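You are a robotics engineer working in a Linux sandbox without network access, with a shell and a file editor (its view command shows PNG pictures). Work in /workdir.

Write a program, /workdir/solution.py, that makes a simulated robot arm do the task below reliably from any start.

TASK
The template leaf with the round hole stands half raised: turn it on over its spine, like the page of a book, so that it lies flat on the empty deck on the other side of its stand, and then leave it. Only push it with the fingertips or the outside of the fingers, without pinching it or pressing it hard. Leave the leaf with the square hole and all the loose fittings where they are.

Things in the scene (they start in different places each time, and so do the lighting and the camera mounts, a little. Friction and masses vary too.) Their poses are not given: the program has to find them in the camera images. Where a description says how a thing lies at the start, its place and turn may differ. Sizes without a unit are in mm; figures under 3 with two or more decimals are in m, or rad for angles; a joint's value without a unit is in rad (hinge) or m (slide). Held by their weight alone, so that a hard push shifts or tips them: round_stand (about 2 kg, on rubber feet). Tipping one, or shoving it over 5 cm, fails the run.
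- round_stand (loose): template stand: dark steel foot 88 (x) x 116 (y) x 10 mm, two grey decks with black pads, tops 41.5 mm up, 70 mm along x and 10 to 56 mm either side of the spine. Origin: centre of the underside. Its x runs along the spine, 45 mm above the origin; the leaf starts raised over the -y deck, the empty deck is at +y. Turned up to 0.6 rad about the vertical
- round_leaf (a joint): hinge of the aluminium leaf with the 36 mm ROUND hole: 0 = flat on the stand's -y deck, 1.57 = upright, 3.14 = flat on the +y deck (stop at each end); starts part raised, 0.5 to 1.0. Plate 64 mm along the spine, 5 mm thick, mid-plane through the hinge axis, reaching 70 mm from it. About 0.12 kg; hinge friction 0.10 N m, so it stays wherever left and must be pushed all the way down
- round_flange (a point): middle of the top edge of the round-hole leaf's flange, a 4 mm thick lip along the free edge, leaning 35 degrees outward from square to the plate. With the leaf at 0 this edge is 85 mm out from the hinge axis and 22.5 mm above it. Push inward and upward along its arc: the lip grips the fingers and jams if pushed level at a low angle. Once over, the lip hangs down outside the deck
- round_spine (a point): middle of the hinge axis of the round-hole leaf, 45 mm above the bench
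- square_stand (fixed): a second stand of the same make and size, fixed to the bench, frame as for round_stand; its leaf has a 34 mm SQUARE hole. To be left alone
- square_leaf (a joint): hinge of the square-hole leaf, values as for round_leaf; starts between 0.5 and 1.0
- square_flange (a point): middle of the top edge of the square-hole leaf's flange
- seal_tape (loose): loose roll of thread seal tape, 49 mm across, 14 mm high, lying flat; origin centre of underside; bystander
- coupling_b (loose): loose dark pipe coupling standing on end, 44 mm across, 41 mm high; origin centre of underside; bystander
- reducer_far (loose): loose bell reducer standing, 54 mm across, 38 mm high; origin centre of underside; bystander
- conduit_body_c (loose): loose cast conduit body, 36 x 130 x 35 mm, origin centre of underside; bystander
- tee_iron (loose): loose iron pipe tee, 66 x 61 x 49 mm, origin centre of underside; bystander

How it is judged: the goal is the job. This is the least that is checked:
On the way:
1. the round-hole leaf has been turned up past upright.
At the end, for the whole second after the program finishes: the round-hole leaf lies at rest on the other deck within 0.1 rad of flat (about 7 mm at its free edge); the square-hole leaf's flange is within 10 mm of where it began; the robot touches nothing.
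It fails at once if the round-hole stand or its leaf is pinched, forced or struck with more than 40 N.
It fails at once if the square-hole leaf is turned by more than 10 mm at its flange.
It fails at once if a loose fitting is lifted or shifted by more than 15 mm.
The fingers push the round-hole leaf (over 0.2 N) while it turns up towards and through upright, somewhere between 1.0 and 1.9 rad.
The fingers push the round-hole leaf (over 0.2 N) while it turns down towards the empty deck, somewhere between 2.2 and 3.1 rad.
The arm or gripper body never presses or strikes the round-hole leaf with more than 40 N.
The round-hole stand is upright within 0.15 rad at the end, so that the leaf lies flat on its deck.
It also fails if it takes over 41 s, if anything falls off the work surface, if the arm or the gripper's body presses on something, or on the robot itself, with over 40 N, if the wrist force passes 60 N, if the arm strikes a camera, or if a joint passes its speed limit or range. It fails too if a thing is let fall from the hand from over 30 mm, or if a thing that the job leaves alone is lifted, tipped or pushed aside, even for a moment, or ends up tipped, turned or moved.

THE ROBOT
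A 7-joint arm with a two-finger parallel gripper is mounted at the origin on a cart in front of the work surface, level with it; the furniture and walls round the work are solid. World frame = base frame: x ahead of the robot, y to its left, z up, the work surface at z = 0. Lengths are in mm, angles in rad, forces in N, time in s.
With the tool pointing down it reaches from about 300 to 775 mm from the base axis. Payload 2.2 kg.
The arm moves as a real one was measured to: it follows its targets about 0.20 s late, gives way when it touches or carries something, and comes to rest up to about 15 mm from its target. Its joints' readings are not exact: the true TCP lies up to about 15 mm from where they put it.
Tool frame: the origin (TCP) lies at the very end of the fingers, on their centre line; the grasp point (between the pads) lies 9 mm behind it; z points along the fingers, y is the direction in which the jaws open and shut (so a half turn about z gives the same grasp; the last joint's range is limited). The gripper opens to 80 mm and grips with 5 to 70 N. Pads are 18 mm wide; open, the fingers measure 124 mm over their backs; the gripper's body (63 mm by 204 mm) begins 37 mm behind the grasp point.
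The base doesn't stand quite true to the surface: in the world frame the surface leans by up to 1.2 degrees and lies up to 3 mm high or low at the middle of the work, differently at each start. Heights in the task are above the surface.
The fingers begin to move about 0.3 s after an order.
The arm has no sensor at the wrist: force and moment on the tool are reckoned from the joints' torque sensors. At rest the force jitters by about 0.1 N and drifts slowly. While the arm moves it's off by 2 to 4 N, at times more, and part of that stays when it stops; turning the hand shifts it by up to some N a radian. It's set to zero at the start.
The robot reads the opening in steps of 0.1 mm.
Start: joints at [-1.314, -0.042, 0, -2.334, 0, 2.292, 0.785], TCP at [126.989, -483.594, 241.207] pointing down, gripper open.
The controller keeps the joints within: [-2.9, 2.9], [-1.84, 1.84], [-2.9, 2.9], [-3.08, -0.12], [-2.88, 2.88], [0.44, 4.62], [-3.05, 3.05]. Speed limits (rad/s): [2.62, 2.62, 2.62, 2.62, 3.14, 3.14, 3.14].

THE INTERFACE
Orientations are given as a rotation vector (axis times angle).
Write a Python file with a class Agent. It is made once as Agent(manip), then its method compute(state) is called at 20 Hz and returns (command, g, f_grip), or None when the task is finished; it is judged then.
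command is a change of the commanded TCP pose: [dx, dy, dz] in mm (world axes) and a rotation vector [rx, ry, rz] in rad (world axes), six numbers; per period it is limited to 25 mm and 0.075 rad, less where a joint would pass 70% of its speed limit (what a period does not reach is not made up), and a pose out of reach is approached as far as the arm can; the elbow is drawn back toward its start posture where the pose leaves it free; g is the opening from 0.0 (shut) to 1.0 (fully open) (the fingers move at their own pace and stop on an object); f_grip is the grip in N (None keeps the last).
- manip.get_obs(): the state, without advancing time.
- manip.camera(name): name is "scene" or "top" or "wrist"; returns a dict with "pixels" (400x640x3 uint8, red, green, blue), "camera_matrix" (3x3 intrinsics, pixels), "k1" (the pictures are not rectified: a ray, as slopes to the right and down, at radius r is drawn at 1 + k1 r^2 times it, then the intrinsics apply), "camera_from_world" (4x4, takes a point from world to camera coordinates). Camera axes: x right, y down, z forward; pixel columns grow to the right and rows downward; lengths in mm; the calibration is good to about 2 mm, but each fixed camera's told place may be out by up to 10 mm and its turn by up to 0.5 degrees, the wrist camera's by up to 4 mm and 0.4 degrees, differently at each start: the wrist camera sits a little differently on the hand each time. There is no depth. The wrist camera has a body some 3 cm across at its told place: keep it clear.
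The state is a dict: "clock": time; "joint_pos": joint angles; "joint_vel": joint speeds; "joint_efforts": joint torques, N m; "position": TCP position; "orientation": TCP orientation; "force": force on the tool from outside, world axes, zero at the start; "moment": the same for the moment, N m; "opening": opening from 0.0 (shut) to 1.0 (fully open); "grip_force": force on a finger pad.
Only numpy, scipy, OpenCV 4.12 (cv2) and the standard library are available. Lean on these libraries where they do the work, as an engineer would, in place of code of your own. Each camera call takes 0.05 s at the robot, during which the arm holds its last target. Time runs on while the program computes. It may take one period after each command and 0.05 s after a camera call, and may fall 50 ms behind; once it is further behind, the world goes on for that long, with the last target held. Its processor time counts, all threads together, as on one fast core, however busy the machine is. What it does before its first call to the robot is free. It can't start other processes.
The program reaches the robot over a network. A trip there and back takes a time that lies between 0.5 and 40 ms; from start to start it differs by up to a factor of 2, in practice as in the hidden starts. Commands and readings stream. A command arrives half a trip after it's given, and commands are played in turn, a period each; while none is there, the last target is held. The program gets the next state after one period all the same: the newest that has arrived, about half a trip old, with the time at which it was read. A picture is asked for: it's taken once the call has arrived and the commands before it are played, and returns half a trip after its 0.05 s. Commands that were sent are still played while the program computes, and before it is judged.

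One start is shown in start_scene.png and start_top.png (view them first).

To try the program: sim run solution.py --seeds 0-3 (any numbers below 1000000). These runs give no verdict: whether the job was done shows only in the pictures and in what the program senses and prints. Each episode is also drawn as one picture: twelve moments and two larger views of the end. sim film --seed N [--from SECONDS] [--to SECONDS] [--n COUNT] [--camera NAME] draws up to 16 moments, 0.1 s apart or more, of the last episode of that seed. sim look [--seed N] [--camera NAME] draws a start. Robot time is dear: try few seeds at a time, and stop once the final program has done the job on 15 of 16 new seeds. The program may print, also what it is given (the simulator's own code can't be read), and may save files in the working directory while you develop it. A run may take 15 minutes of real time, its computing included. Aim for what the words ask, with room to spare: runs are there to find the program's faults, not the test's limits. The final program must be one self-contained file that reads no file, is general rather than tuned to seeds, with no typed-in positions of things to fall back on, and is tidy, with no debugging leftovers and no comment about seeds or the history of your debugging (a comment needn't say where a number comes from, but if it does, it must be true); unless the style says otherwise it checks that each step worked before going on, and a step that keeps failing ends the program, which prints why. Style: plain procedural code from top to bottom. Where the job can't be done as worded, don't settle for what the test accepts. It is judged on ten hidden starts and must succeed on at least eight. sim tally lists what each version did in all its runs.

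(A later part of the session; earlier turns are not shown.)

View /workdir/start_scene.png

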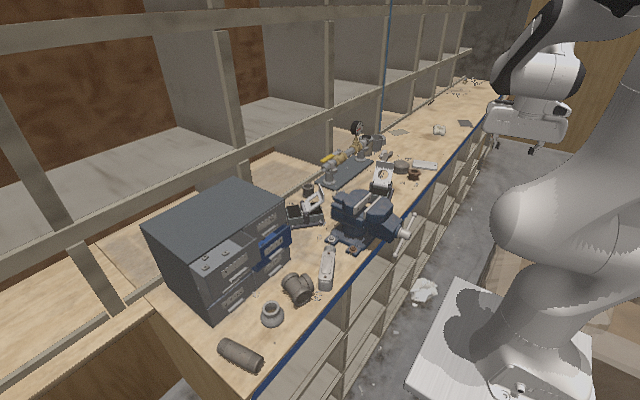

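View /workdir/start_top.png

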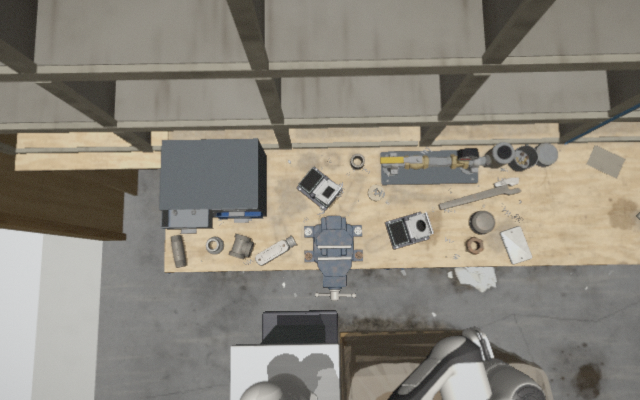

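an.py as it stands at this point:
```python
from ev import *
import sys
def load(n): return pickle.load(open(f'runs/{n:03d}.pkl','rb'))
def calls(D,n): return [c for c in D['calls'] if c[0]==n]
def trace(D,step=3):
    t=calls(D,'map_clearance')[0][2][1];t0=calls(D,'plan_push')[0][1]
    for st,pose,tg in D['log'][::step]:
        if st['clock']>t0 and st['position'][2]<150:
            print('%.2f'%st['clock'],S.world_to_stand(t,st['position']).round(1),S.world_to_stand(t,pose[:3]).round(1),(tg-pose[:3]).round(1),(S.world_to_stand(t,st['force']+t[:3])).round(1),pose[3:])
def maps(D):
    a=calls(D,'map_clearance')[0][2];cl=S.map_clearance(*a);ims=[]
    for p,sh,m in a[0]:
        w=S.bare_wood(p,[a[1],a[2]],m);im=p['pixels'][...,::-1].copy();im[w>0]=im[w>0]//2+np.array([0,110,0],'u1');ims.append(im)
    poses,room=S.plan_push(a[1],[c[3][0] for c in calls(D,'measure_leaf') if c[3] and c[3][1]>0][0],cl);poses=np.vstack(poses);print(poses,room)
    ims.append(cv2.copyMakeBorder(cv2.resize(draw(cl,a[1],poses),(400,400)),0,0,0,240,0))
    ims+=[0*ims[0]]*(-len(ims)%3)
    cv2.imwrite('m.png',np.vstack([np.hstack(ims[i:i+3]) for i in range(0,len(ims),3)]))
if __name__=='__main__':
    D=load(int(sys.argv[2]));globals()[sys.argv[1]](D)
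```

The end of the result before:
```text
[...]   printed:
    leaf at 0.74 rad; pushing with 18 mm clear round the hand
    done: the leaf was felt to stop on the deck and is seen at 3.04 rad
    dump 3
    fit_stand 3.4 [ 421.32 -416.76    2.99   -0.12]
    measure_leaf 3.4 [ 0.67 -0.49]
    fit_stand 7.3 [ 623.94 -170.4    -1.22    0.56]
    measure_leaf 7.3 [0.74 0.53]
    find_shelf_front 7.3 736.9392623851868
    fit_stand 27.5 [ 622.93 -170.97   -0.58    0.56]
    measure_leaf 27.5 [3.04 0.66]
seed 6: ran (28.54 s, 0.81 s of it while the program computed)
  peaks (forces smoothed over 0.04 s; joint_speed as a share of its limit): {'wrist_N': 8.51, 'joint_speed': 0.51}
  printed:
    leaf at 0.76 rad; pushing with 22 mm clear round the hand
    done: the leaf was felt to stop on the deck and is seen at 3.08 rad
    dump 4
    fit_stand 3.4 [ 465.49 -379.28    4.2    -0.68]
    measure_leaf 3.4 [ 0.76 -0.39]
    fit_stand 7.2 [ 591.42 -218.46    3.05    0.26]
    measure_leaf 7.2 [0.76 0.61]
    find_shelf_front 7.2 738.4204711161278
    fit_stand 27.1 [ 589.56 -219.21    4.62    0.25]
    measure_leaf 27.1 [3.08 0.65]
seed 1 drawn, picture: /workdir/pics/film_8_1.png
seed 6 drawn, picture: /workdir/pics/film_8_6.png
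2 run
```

```bash
cd /workdir; python3 an.py trace 3; echo; python3 an.py trace 4;  sim film --seed 1 --from 14.5 --to 24.5 --n 16 --camera wrist
```

```text
13.53 [-15.9 -77.3 143.1] [-16.2 -77.1 120.2] [ 3.8 -1.9  0.4] [1.5 0.3 1.1] [-0.97  0.26 -0.41]
13.68 [-16.4 -76.5 128.9] [-16.2 -77.1 108.2] [ 4.1 -2.   0.8] [1.  0.4 0.9] [-0.97  0.26 -0.41]
13.82 [-17.  -75.6 115.7] [-16.2 -77.1  97.3] [ 4.6 -2.3  1.2] [ 1.7  0.8 -0.3] [-0.97  0.26 -0.41]
13.97 [-17.6 -74.7 104.2] [-16.2 -77.1  91.3] [ 5.2 -2.6  1.1] [0.8 0.9 0.7] [-0.97  0.26 -0.41]
14.12 [-17.8 -74.2  95.3] [-16.2 -77.1  90.2] [ 6.8 -3.4  0.7] [0.6 1.1 0.8] [-0.97  0.26 -0.41]
14.28 [-17.2 -75.   90.8] [-16.2 -77.1  90.2] [ 7.  -3.7  0.7] [0.7 1.3 0.7] [-0.97  0.26 -0.41]
14.43 [-16.  -76.5  90.4] [-16.2 -76.9  90.3] [ 6.1 -3.4  0.7] [0.2 1.1 0. ] [-0.96  0.26 -0.4 ]
14.57 [-15.8 -77.2  91. ] [-16.8 -75.1  91.1] [ 5.8 -3.2  0.4] [ 0.2  1.5 -0.1] [-0.94  0.25 -0.39]
14.72 [-16.2 -77.3  91. ] [-18.1 -71.6  92.7] [ 5.6 -2.9  0.3] [0.6 1.2 0.2] [-0.88  0.23 -0.36]
14.88 [-16.7 -77.2  90.6] [-19.5 -67.4  94.6] [ 4.6 -1.7  1.1] [0.9 1.6 0. ] [-0.82  0.21 -0.33]
15.03 [-15.2 -75.4  90. ] [-20.5 -63.1  97.3] [ 2.  -1.   2.7] [ 0.1 -0.4  0.3] [-0.78  0.19 -0.29]
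15.18 [-13.3 -72.7  90.3] [-20.8 -58.7 100.9] [-1.4 -0.6  4.6] [ 0.8 -0.4  0.2] [-0.77  0.16 -0.25]
15.32 [-14.2 -67.7  93.1] [-20.9 -54.  104.6] [-3.3 -0.4  5.9] [ 1.4  0.  -1. ] [-0.77  0.14 -0.22]
15.47 [-15.9 -62.   98.8] [-20.9 -49.  107.9] [-4.  -0.2  6. ] [ 1.4 -0.3  0.2] [-0.77  0.13 -0.2 ]
15.62 [-16.4 -57.1 104.6] [-20.9 -44.5 110.4] [-5.3  0.2  5.4] [ 1.3 -1.  -1.8] [-0.77  0.13 -0.2 ]
15.78 [-16.5 -52.6 107.9] [-20.9 -42.3 111.6] [-6.8  0.9  5.5] [ 2.6 -0.7 -1.2] [-0.77  0.13 -0.2 ]
15.93 [-17.1 -48.6 110.6] [-20.9 -42.1 111.8] [-9.2  1.9  5.4] [ 2.7  0.1 -0.8] [-0.77  0.13 -0.2 ]
16.07 [-18.5 -45.6 112.4] [-20.9 -42.1 111.8] [-9.4  2.2  4.8] [ 2.5 -1.4  0.7] [-0.77  0.13 -0.2 ]
16.23 [-19.7 -43.8 113.4] [-20.9 -43.5 110.8] [-8.   1.5  4.5] [ 2.8 -1.4  1. ] [-0.77  0.13 -0.2 ]
16.38 [-19.9 -43.7 113.5] [-20.9 -49.3 107.2] [-8.2  1.7  4.1] [ 2.7 -1.4  1.1] [-0.77  0.13 -0.2 ]
16.52 [-20.4 -44.  113.4] [-20.9 -58.5 101.4] [-7.8  1.1  3.2] [1.6 0.9 0.8] [-0.77  0.13 -0.2 ]
16.68 [-24.4 -45.8 110.3] [-20.9 -64.3  97.7] [-5.3 -0.1  2.1] [0.5 2.  1.7] [-0.77  0.13 -0.2 ]
16.82 [-27.8 -50.1 104.5] [-20.9 -65.8  96.8] [-2.1 -1.4  1.5] [0.5 1.5 0.7] [-0.77  0.13 -0.2 ]
16.98 [-27.1 -56.3 100. ] [-20.9 -65.8  96.8] [ 3.7 -3.8  0. ] [0.5 1.4 0.4] [-0.77  0.13 -0.2 ]
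17.12 [-24.  -61.7  97.8] [-20.9 -65.8  96.8] [ 3.4 -3.4  0.6] [1.3 2.1 0.9] [-0.77  0.13 -0.2 ]
17.27 [-21.9 -64.8  96.9] [-20.9 -65.5  96.8] [ 1.1 -2.4  1.2] [1.4 2.2 1.3] [-0.76  0.13 -0.2 ]
17.43 [-21.7 -65.1  96.7] [-21.  -63.3  96.8] [ 1.1 -2.3  1.3] [1.5 1.7 0.6] [-0.74  0.13 -0.18]
17.57 [-22.5 -63.4  96. ] [-21.1 -58.8  96.9] [ 2.1 -2.6  1.7] [1.7 1.6 0.3] [-0.69  0.14 -0.14]
17.73 [-23.8 -60.1  96.3] [-21.3 -53.6  96.9] [ 3.3 -2.5  1.8] [ 2.5  1.6 -0. ] [-0.63  0.15 -0.09]
17.88 [-24.2 -55.6  98.2] [-21.4 -48.3  97.4] [ 4.1 -2.2  0.8] [2.3 0.4 0.3] [-0.59  0.16 -0.06]
18.02 [-23.1 -50.6  99.6] [-21.4 -42.8  98.7] [ 4.1 -2.4 -0.4] [ 1.7  0.9 -0.1] [-0.57  0.17 -0.04]
18.18 [-22.9 -49.3 100.2] [-21.5 -37.1 100.6] [ 3.1 -0.5 -0.8] [ 2.  -3.   0.5] [-0.57  0.17 -0.04]
18.32 [-22.4 -48.5 100.3] [-21.5 -31.3 102. ] [ 1.3  2.5 -0.5] [-0.8 -4.6  3.2] [-0.57  0.17 -0.04]
18.48 [-22.1 -48.1 100.5] [-21.4 -25.4 102.9] [-1.3  6.6  0.2] [-2.8 -5.3  4. ] [-0.57  0.17 -0.04]
18.62 [-22.  -44.3 102.7] [-21.4 -19.4 103.5] [-3.5 10.2 -0.1] [-1.9 -5.7  4.6] [-0.57  0.17 -0.04]
18.77 [-21.8 -35.9 107. ] [-21.3 -13.5 103.6] [-4.5 11.9 -2.3] [-1.2 -5.1  5.2] [-0.57  0.17 -0.04]
18.93 [-21.5 -25.8 110.4] [-21.2  -7.5 103.4] [-4.8 12.1 -5. ] [-1.7 -4.4  9.3] [-0.57  0.17 -0.04]
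19.07 [-21.2 -17.3 112. ] [-20.9  -1.5 102.6] [-5.  12.3 -7.5] [-1.6 -3.9 10.4] [-0.57  0.17 -0.04]
19.23 [-21.   -9.9 112.6] [-20.7   3.7 101.7] [ -5.3  12.6 -10. ] [-1.2 -2.3 13.2] [-0.55  0.15 -0.03]
19.38 [-20.7  -2.2 112.4] [-20.4   7.6 100.8] [ -5.3  11.9 -12.5] [-1.3 -0.8 14.4] [-0.52  0.12 -0.03]
19.52 [-20.2   7.  111. ] [-20.2  10.5 100.1] [ -4.3  10.  -14.5] [-4.1  1.3 15.2] [-0.46  0.08 -0.02]
19.68 [-19.5  15.2 108.8] [-19.9  13.4  99.2] [ -2.8   7.1 -14.7] [-3.9  5.4 17.1] [-0.4   0.03 -0.01]
19.82 [-18.1  20.3 102.8] [-19.5  16.6  97.7] [ -2.    4.1 -12.3] [2.  0.2 2.6] [-0.34  0.01 -0.  ]
19.98 [-17.3  22.9  91.4] [-18.8  20.2  95.3] [-1.7  2.2 -6.7] [2.6 1.1 2.1] [-0.26 -0.    0.  ]
20.12 [-16.4  24.4  88.3] [-18.2  23.9  92.8] [-1.9  1.1 -4.1] [3.4 1.4 1.2] [-0.19 -0.    0.01]
20.27 [-16.4  23.9  88.4] [-17.9  27.3  90.1] [-2.6  1.8 -3.7] [3.7 1.  0.6] [-0.12 -0.02  0.02]
20.43 [-16.3  24.5  88.1] [-17.8  30.6  87.4] [-3.5  2.8 -3.7] [ 4.8  0.4 -0.7] [-0.06 -0.04  0.06]
20.57 [-16.   28.3  86.3] [-17.9  33.9  84.5] [-3.9  2.5 -3.4] [ 3.8 -0.7  0.5] [-0.   -0.05  0.08]
20.73 [-16.7  34.4  83.7] [-18.1  37.4  80.8] [-3.   1.1 -2.8] [3.  0.6 1.5] [ 0.03 -0.06  0.1 ]
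20.88 [-17.5  39.4  81. ] [-18.5  41.2  76.3] [-1.9 -0.2 -2.5] [ 3.7  0.6 -0.9] [ 0.03 -0.06  0.1 ]
21.02 [-17.8  41.9  77.9] [-18.8  44.8  71.5] [-1.8 -0.6 -2.5] [4.7 1.  0.8] [ 0.03 -0.06  0.1 ]
21.18 [-17.9  44.   74.1] [-19.   48.3  66.6] [-2.2 -0.5 -2.6] [5.5 0.1 0.2] [ 0.03 -0.06  0.1 ]
21.32 [-18.3  46.4  69.7] [-18.9  52.2  62.4] [-2.5 -0.2 -2.8] [4.9 1.4 1.1] [ 0.03 -0.06  0.1 ]
21.48 [-19.4  49.6  65.1] [-18.5  56.5  59.6] [-2.2  0.  -2.9] [3.9 2.  1.6] [ 0.03 -0.06  0.1 ]
21.62 [-20.   53.5  61. ] [-18.1  59.3  58.4] [-1.8  0.5 -2.7] [3.6 1.1 0.7] [ 0.03 -0.06  0.1 ]
21.77 [-19.8  57.2  58.5] [-18.   59.9  58.2] [-1.4  1.1 -2.4] [4.6 1.4 0.6] [ 0.03 -0.06  0.1 ]
21.93 [-19.3  59.4  57.4] [-18.   59.9  58.2] [-1.1  1.3 -1.9] [3.2 2.2 0.7] [ 0.03 -0.06  0.1 ]
22.07 [-19.1  59.8  57.3] [-18.   59.9  57. ] [-1.6  0.8 -2.4] [3.3 2.1 0.4] [ 0.03 -0.06  0.1 ]
22.23 [-19.2  59.7  57.2] [-18.   59.9  55.2] [-1.6  0.8 -2.4] [3.7 2.1 0.6] [ 0.03 -0.06  0.1 ]
22.38 [-19.2  59.8  56.7] [-18.   59.9  53.4] [-1.6  0.8 -2.4] [3.8 2.1 1. ] [ 0.03 -0.06  0.1 ]
22.52 [-19.2  59.9  55.6] [-18.   59.9  51.6] [-1.6  0.8 -2.4] [3.7 2.4 1.5] [ 0.03 -0.06  0.1 ]
22.68 [-19.2  60.1  53.8] [-18.   59.9  49.8] [-1.6  0.8 -2.4] [4.  3.5 1.5] [ 0.03 -0.06  0.1 ]
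22.82 [-19.3  60.3  51.8] [-18.   59.9  48. ] [-1.6  0.8 -2.4] [4.8 2.5 1.4] [ 0.03 -0.06  0.1 ]
22.98 [-19.3  60.3  51.3] [-18.   59.9  46.2] [-1.6  0.8 -2.4] [4.  3.9 5. ] [ 0.03 -0.06  0.1 ]
23.12 [-19.3  60.3  51.3] [-18.   59.9  44.4] [-1.6  0.8 -2.4] [3.8 4.3 5.8] [ 0.03 -0.06  0.1 ]
23.27 [-19.3  60.3  51.3] [-18.   59.9  42.6] [-1.6  0.8 -2.4] [3.9 4.3 5.9] [ 0.03 -0.06  0.1 ]
23.43 [-19.3  60.3  51.2] [-18.   59.9  40.8] [-1.6  0.8 -2.4] [3.7 4.5 7. ] [ 0.03 -0.06  0.1 ]
23.57 [-19.3  60.3  51.2] [-18.   59.9  39. ] [-1.6  0.8 -2.4] [3.7 4.8 8.2] [ 0.03 -0.06  0.1 ]
23.73 [-19.3  60.4  51.1] [-18.1  59.9  41.2] [0. 0. 0.] [3.3 5.1 9.1] [ 0.03 -0.06  0.1 ]
23.88 [-19.3  60.3  51.2] [-18.5  60.   49.7] [0. 0. 0.] [3.4 5.1 9.3] [ 0.03 -0.06  0.1 ]
24.02 [-19.2  60.3  51.4] [-19.   60.2  62.5] [0. 0. 0.] [3.7 5.1 5.1] [ 0.03 -0.06  0.1 ]
24.18 [-19.1  59.8  52.4] [-19.2  60.3  69.8] [0. 0. 0.] [4.1 3.8 0.9] [ 0.03 -0.06  0.1 ]
24.32 [-18.   57.7  57.1] [-19.3  60.4  71.2] [0. 0. 0.] [ 3.8  3.8 -0.4] [ 0.03 -0.06  0.1 ]
24.48 [-16.7  56.1  62.9] [-19.3  60.4  82.3] [0. 0. 0.] [ 3.4  3.5 -1.3] [ 0.03 -0.06  0.1 ]
24.62 [-16.4  55.8  67.4] [-19.3  60.4 110.2] [0. 0. 0.] [ 4.3  3.1 -1.9] [ 0.03 -0.06  0.1 ]
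24.77 [-16.3  55.5  80.6] [-19.3  60.4 149.2] [0. 0. 0.] [ 3.6  3.  -2.3] [ 0.03 -0.06  0.1 ]
24.93 [-16.1  54.6 111.1] [-19.3  60.4 188.2] [0. 0. 0.] [ 4.2  3.1 -2.8] [ 0.03 -0.06  0.1 ]

13.07 [-17.5 -82.3 137.1] [-17.2 -82.5 113.3] [ 0.7 -0.5 -0.5] [-2.4 -0.1 -0.5] [-0.45  0.03 -0.12]
13.22 [-17.6 -82.  122. ] [-17.2 -82.5 101.6] [ 0.8 -0.7  0.2] [-1.9  0.4  0.9] [-0.45  0.03 -0.12]
13.37 [-17.7 -81.9 109.2] [-17.2 -82.5  93.9] [ 1.  -0.8  0.4] [-3.2  0.6  0.7] [-0.45  0.03 -0.12]
13.52 [-18.  -81.7  99.3] [-17.2 -82.5  91.3] [ 1.2 -0.9  0. ] [-2.6  0.2 -0.2] [-0.45  0.03 -0.12]
13.67 [-18.2 -81.5  93.2] [-17.2 -82.5  91.3] [ 2.  -1.3 -0.4] [-3.2 -0.3  1.3] [-0.45  0.03 -0.12]
13.82 [-18.2 -81.5  91.2] [-17.2 -82.5  91.3] [ 2.2 -1.5  0. ] [-3.   0.   1.1] [-0.45  0.03 -0.12]
13.97 [-18.2 -81.5  91.2] [-17.2 -81.   92.1] [ 2.4 -1.6  0. ] [-2.9 -0.5  0.8] [-0.45  0.03 -0.12]
14.12 [-17.9 -81.3  91.3] [-17.2 -77.1  93.9] [ 2.5 -1.8  0.1] [-2.9 -0.5  0.9] [-0.45  0.03 -0.12]
14.27 [-16.9 -80.3  91.3] [-17.2 -71.8  96.5] [ 2.  -1.4  0.8] [-3.2 -0.3  0.1] [-0.45  0.03 -0.11]
14.42 [-14.7 -78.   91.4] [-17.2 -66.7  99.2] [ 0.3 -0.3  2.3] [-2.8  0.7  0.4] [-0.45  0.04 -0.09]
14.57 [-11.9 -74.9  92.5] [-17.2 -62.  102.1] [-2.4  1.   4. ] [-3.5 -0.1  0.6] [-0.45  0.07 -0.04]
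14.72 [-14.1 -67.1  94.5] [-17.2 -57.3 104.9] [-2.3  0.5  5.6] [-2.3  0.2  0.1] [-0.45  0.1   0.01]
14.87 [-17.3 -60.2 100. ] [-17.2 -52.3 107.8] [-0.7 -0.2  5.4] [-2.8 -0.   0.5] [-0.45  0.12  0.03]
15.02 [-18.2 -57.6 105.7] [-17.2 -48.1 110.2] [-0.5  1.1  4.3] [-2.5 -1.2 -0.8] [-0.45  0.12  0.03]
15.17 [-17.8 -54.9 107.8] [-17.2 -46.  111.3] [-1.   2.9  4.8] [-4.3 -2.6  0.9] [-0.45  0.12  0.03]
15.32 [-17.5 -53.1 109. ] [-17.2 -45.8 111.4] [-1.8  6.   5.8] [-4.3 -2.6  0.6] [-0.45  0.12  0.03]
15.47 [-16.1 -51.1 110.4] [-17.2 -45.8 111.4] [-3.1  6.9  5.8] [-4.1 -2.   0.5] [-0.45  0.12  0.03]
15.62 [-15.1 -49.3 111.5] [-17.2 -47.3 110.5] [-2.9  5.4  5.2] [-4.8 -1.7  1.1] [-0.45  0.12  0.03]
15.77 [-15.4 -49.2 111.6] [-17.2 -53.1 106.8] [-3.3  5.8  5.1] [-3.3 -0.6  0.7] [-0.45  0.12  0.03]
15.92 [-15.7 -49.6 111.6] [-17.2 -62.3 101.1] [-3.3  5.4  4.4] [-2.1  0.6  0.4] [-0.45  0.12  0.03]
16.07 [-17.7 -51.2 110.1] [-17.2 -68.1  97.4] [-2.3  3.4  2.8] [-2.5  1.5  0.6] [-0.45  0.12  0.03]
16.22 [-20.8 -55.6 105.3] [-17.2 -69.6  96.5] [-0.3  1.3  1.7] [-3.3  1.1  1.4] [-0.45  0.12  0.03]
16.37 [-20.6 -61.2 100.6] [-17.2 -69.6  96.5] [ 2.8 -2.6 -0.2] [-3.6  1.3  1.4] [-0.45  0.12  0.03]
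16.52 [-17.9 -66.2  97.5] [-17.2 -69.6  96.5] [ 1.7 -2.2  0.8] [-2.3  0.5  0.8] [-0.45  0.12  0.03]
16.67 [-16.4 -68.3  96. ] [-17.2 -68.7  96.5] [ 0.3 -0.9  1.7] [-2.1  1.   0.1] [-0.45  0.12  0.03]
16.82 [-16.2 -68.5  96.1] [-17.2 -65.3  96.7] [ 0.1 -1.2  1.8] [-2.2  0.7  0.2] [-0.45  0.12  0.03]
16.97 [-16.2 -68.4  96. ] [-17.2 -59.6  97. ] [-0.3 -0.5  2. ] [-2.3  0.8  0.1] [-0.45  0.12  0.03]
17.12 [-15.8 -67.8  96. ] [-17.2 -53.6  97.3] [-1.4  1.6  2.2] [-2.2  0.4  0.4] [-0.45  0.12  0.03]
17.27 [-14.4 -63.3  94.4] [-17.2 -47.8  98.4] [-3.   3.1  3.5] [-3.1  0.6  0.1] [-0.45  0.12  0.03]
17.42 [-14.  -55.4  93.1] [-17.2 -42.1 100.2] [-3.9  3.1  5.2] [-2.2  0.6 -0. ] [-0.45  0.12  0.03]
17.57 [-14.5 -51.   96.5] [-17.2 -36.3 101.9] [-4.8  4.5  5. ] [-1.9 -0.9 -1.5] [-0.45  0.12  0.03]
17.72 [-14.8 -45.7  99.8] [-17.2 -30.5 103.1] [-5.5  5.8  4.7] [-1.5 -1.9 -0.8] [-0.45  0.12  0.03]
17.87 [-14.5 -39.3 102.8] [-17.2 -24.5 103.8] [-6.4  6.4  4.1] [-1.2 -2.3 -0.1] [-0.45  0.12  0.03]
18.02 [-14.6 -32.5 104.9] [-17.2 -18.6 104.1] [-7.1  6.8  3.3] [-1.8 -1.8  0.7] [-0.45  0.12  0.03]
18.17 [-15.6 -25.5 105.5] [-17.3 -12.6 104. ] [-7.2  7.1  2.9] [-2.5 -1.6  1.7] [-0.45  0.12  0.03]
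18.32 [-16.8 -18.7 104.8] [-17.3  -6.6 103.4] [-6.9  7.3  3.1] [-2.7 -1.6  2.9] [-0.45  0.12  0.03]
18.47 [-17.3 -12.2 104.2] [-17.3  -0.7 102.4] [-6.7  7.5  3.2] [-2.4 -1.6  2.2] [-0.45  0.12  0.03]
18.62 [-17.2  -5.7 103.9] [-17.4   5.  100.8] [-6.8  7.6  2.8] [-2.8 -0.9  2.2] [-0.45  0.12  0.03]
18.77 [-17.2   0.7 102.9] [-17.5  10.6  98.8] [-6.9  7.5  2.5] [-2.1 -1.7  1.6] [-0.45  0.12  0.03]
18.92 [-17.3   6.9 101. ] [-17.5  15.4  96.6] [-6.9  7.3  2.4] [-1.9 -1.3  2.1] [-0.42  0.11  0.05]
19.07 [-17.2  13.1  98.7] [-17.5  19.3  94.6] [-6.8  6.8  2.3] [-1.7 -0.3  1.8] [-0.37  0.1   0.08]
19.22 [-16.9  18.7  96.4] [-17.4  23.   92.5] [-6.8  5.9  2.3] [-0.8 -0.8  0.9] [-0.31  0.09  0.12]
19.37 [-18.4  24.   95. ] [-17.6  26.5  90.2] [-5.8  4.8  1.8] [-1.7 -1.5  1.5] [-0.24  0.08  0.15]
19.52 [-21.6  30.   93.6] [-18.2  30.1  87.7] [-3.2  3.2  1.1] [-3.  -0.9  0.3] [-0.18  0.07  0.19]
19.67 [-22.9  33.7  92.9] [-19.   33.5  85. ] [-1.3  2.2 -0.3] [-2.4 -1.3  1.4] [-0.11  0.06  0.23]
19.82 [-22.3  36.   90.4] [-19.9  37.3  81.9] [-0.7  1.7 -1.2] [-3.4 -0.9  3. ] [-0.07  0.05  0.27]
19.97 [-21.8  39.3  86.6] [-21.   41.3  78.2] [-0.4  0.8 -1.3] [-3.  -0.5  2.1] [-0.05  0.04  0.33]
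20.12 [-22.5  43.   82.2] [-21.8  45.4  74. ] [ 0.2  0.  -1.3] [-3.  -0.7  2. ] [-0.05  0.03  0.36]
20.27 [-23.   46.1  78. ] [-22.   49.2  69.4] [ 0.5 -0.3 -1.4] [-3.6 -0.4  2.6] [-0.05  0.02  0.38]
20.42 [-22.7  48.7  72.8] [-21.8  53.3  65.2] [ 0.3 -0.3 -1.2] [-4.4 -0.2  2.8] [-0.05  0.02  0.38]
20.57 [-22.8  51.2  67.2] [-21.2  58.1  62.1] [ 0.4  0.  -0.6] [-4.1 -2.4  3. ] [-0.05  0.02  0.38]
20.72 [-22.5  54.5  63.7] [-20.6  61.6  60.4] [ 0.5  0.6 -0.7] [-4.5 -1.4  1.7] [-0.05  0.02  0.38]
20.87 [-21.3  58.   62. ] [-20.4  62.9  59.9] [ 0.2  1.3 -1.1] [-4.5 -1.7  2.1] [-0.05  0.02  0.38]
21.02 [-20.1  61.   61. ] [-20.4  62.9  59.9] [-0.4  1.7 -1.7] [-5.  -1.1  1.7] [-0.05  0.02  0.38]
21.17 [-19.7  62.   60.5] [-20.4  62.9  59.3] [-0.1  1.2 -1.3] [-4.4 -1.7  1.4] [-0.05  0.02  0.38]
21.32 [-19.8  61.9  60.4] [-20.4  62.9  57.5] [-0.1  1.2 -1.3] [-3.9 -1.4  1.5] [-0.05  0.02  0.38]
21.47 [-20.   61.9  60.1] [-20.4  62.9  55.7] [-0.1  1.2 -1.3] [-3.8 -1.3  1.7] [-0.05  0.02  0.38]
21.62 [-20.4  62.1  59.1] [-20.4  62.9  53.9] [-0.1  1.2 -1.3] [-3.1 -0.5  2. ] [-0.05  0.02  0.38]
21.77 [-21.   62.5  57.6] [-20.4  62.9  52.1] [-0.1  1.2 -1.3] [-3.3 -0.7  2.8] [-0.05  0.02  0.38]
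21.92 [-21.7  62.7  56. ] [-20.4  62.9  50.3] [-0.1  1.2 -1.3] [-2.9 -0.   2.2] [-0.05  0.02  0.38]
22.07 [-22.3  62.9  54.5] [-20.4  62.9  48.5] [-0.1  1.2 -1.3] [-3.2  1.   2. ] [-0.05  0.02  0.38]
22.22 [-22.4  63.1  52.9] [-20.4  62.9  46.7] [-0.1  1.2 -1.3] [-3.1  1.   2.8] [-0.05  0.02  0.38]
22.37 [-22.3  63.1  51.5] [-20.4  62.9  44.9] [-0.1  1.2 -1.3] [-3.5  1.1  5.1] [-0.05  0.02  0.38]
22.52 [-22.3  63.1  51.5] [-20.4  62.9  43.1] [-0.1  1.2 -1.3] [-4.   1.3  4.7] [-0.05  0.02  0.38]
22.67 [-22.3  63.1  51.5] [-20.4  62.9  41.3] [-0.1  1.2 -1.3] [-4.2  1.4  5.2] [-0.05  0.02  0.38]
22.82 [-22.3  63.1  51.4] [-20.4  62.9  39.5] [-0.1  1.2 -1.3] [-4.3  1.6  6.1] [-0.05  0.02  0.38]
22.97 [-22.3  63.2  51.3] [-20.4  62.9  37.7] [-0.1  1.2 -1.3] [-4.3  1.8  7.4] [-0.05  0.02  0.38]
23.12 [-22.3  63.2  51.2] [-20.4  62.9  35.9] [-0.1  1.2 -1.3] [-4.5  1.9  8.3] [-0.05  0.02  0.38]
23.27 [-22.3  63.2  51.2] [-20.4  62.9  34.7] [0. 0. 0.] [-4.7  1.7  9.4] [-0.05  0.02  0.38]
23.42 [-22.3  63.1  51.1] [-20.6  62.9  39. ] [0. 0. 0.] [-4.9  2.  10. ] [-0.05  0.02  0.38]
23.57 [-22.2  63.1  51.2] [-21.2  63.   49.7] [0. 0. 0.] [-5.5  2.4  9.3] [-0.05  0.02  0.38]
23.72 [-22.1  63.   51.4] [-21.9  63.1  62.9] [0. 0. 0.] [-6.   2.5  5.9] [-0.05  0.02  0.38]
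23.87 [-21.8  62.1  52.8] [-22.2  63.2  70. ] [0. 0. 0.] [-4.5  1.1  0.1] [-0.05  0.02  0.38]
24.02 [-21.1  59.7  57.5] [-22.3  63.2  71.2] [0. 0. 0.] [-3.5  0.4  0.5] [-0.05  0.02  0.38]
24.17 [-20.3  58.6  63.1] [-22.3  63.2  82.3] [0. 0. 0.] [-4.3  0.   1.1] [-0.05  0.02  0.38]
24.32 [-20.3  58.6  67.5] [-22.3  63.2 110.2] [0. 0. 0.] [-2.9  0.1 -1.1] [-0.05  0.02  0.38]
24.47 [-20.6  58.6  81. ] [-22.3  63.2 149.2] [0. 0. 0.] [-4.7 -0.2 -0.9] [-0.05  0.02  0.38]
24.62 [-19.5  57.7 112. ] [-22.3  63.2 188.2] [0. 0. 0.] [-3.4  0.7 -0. ] [-0.05  0.02  0.38]
picture: /workdir/pics/part_1_1.png
```

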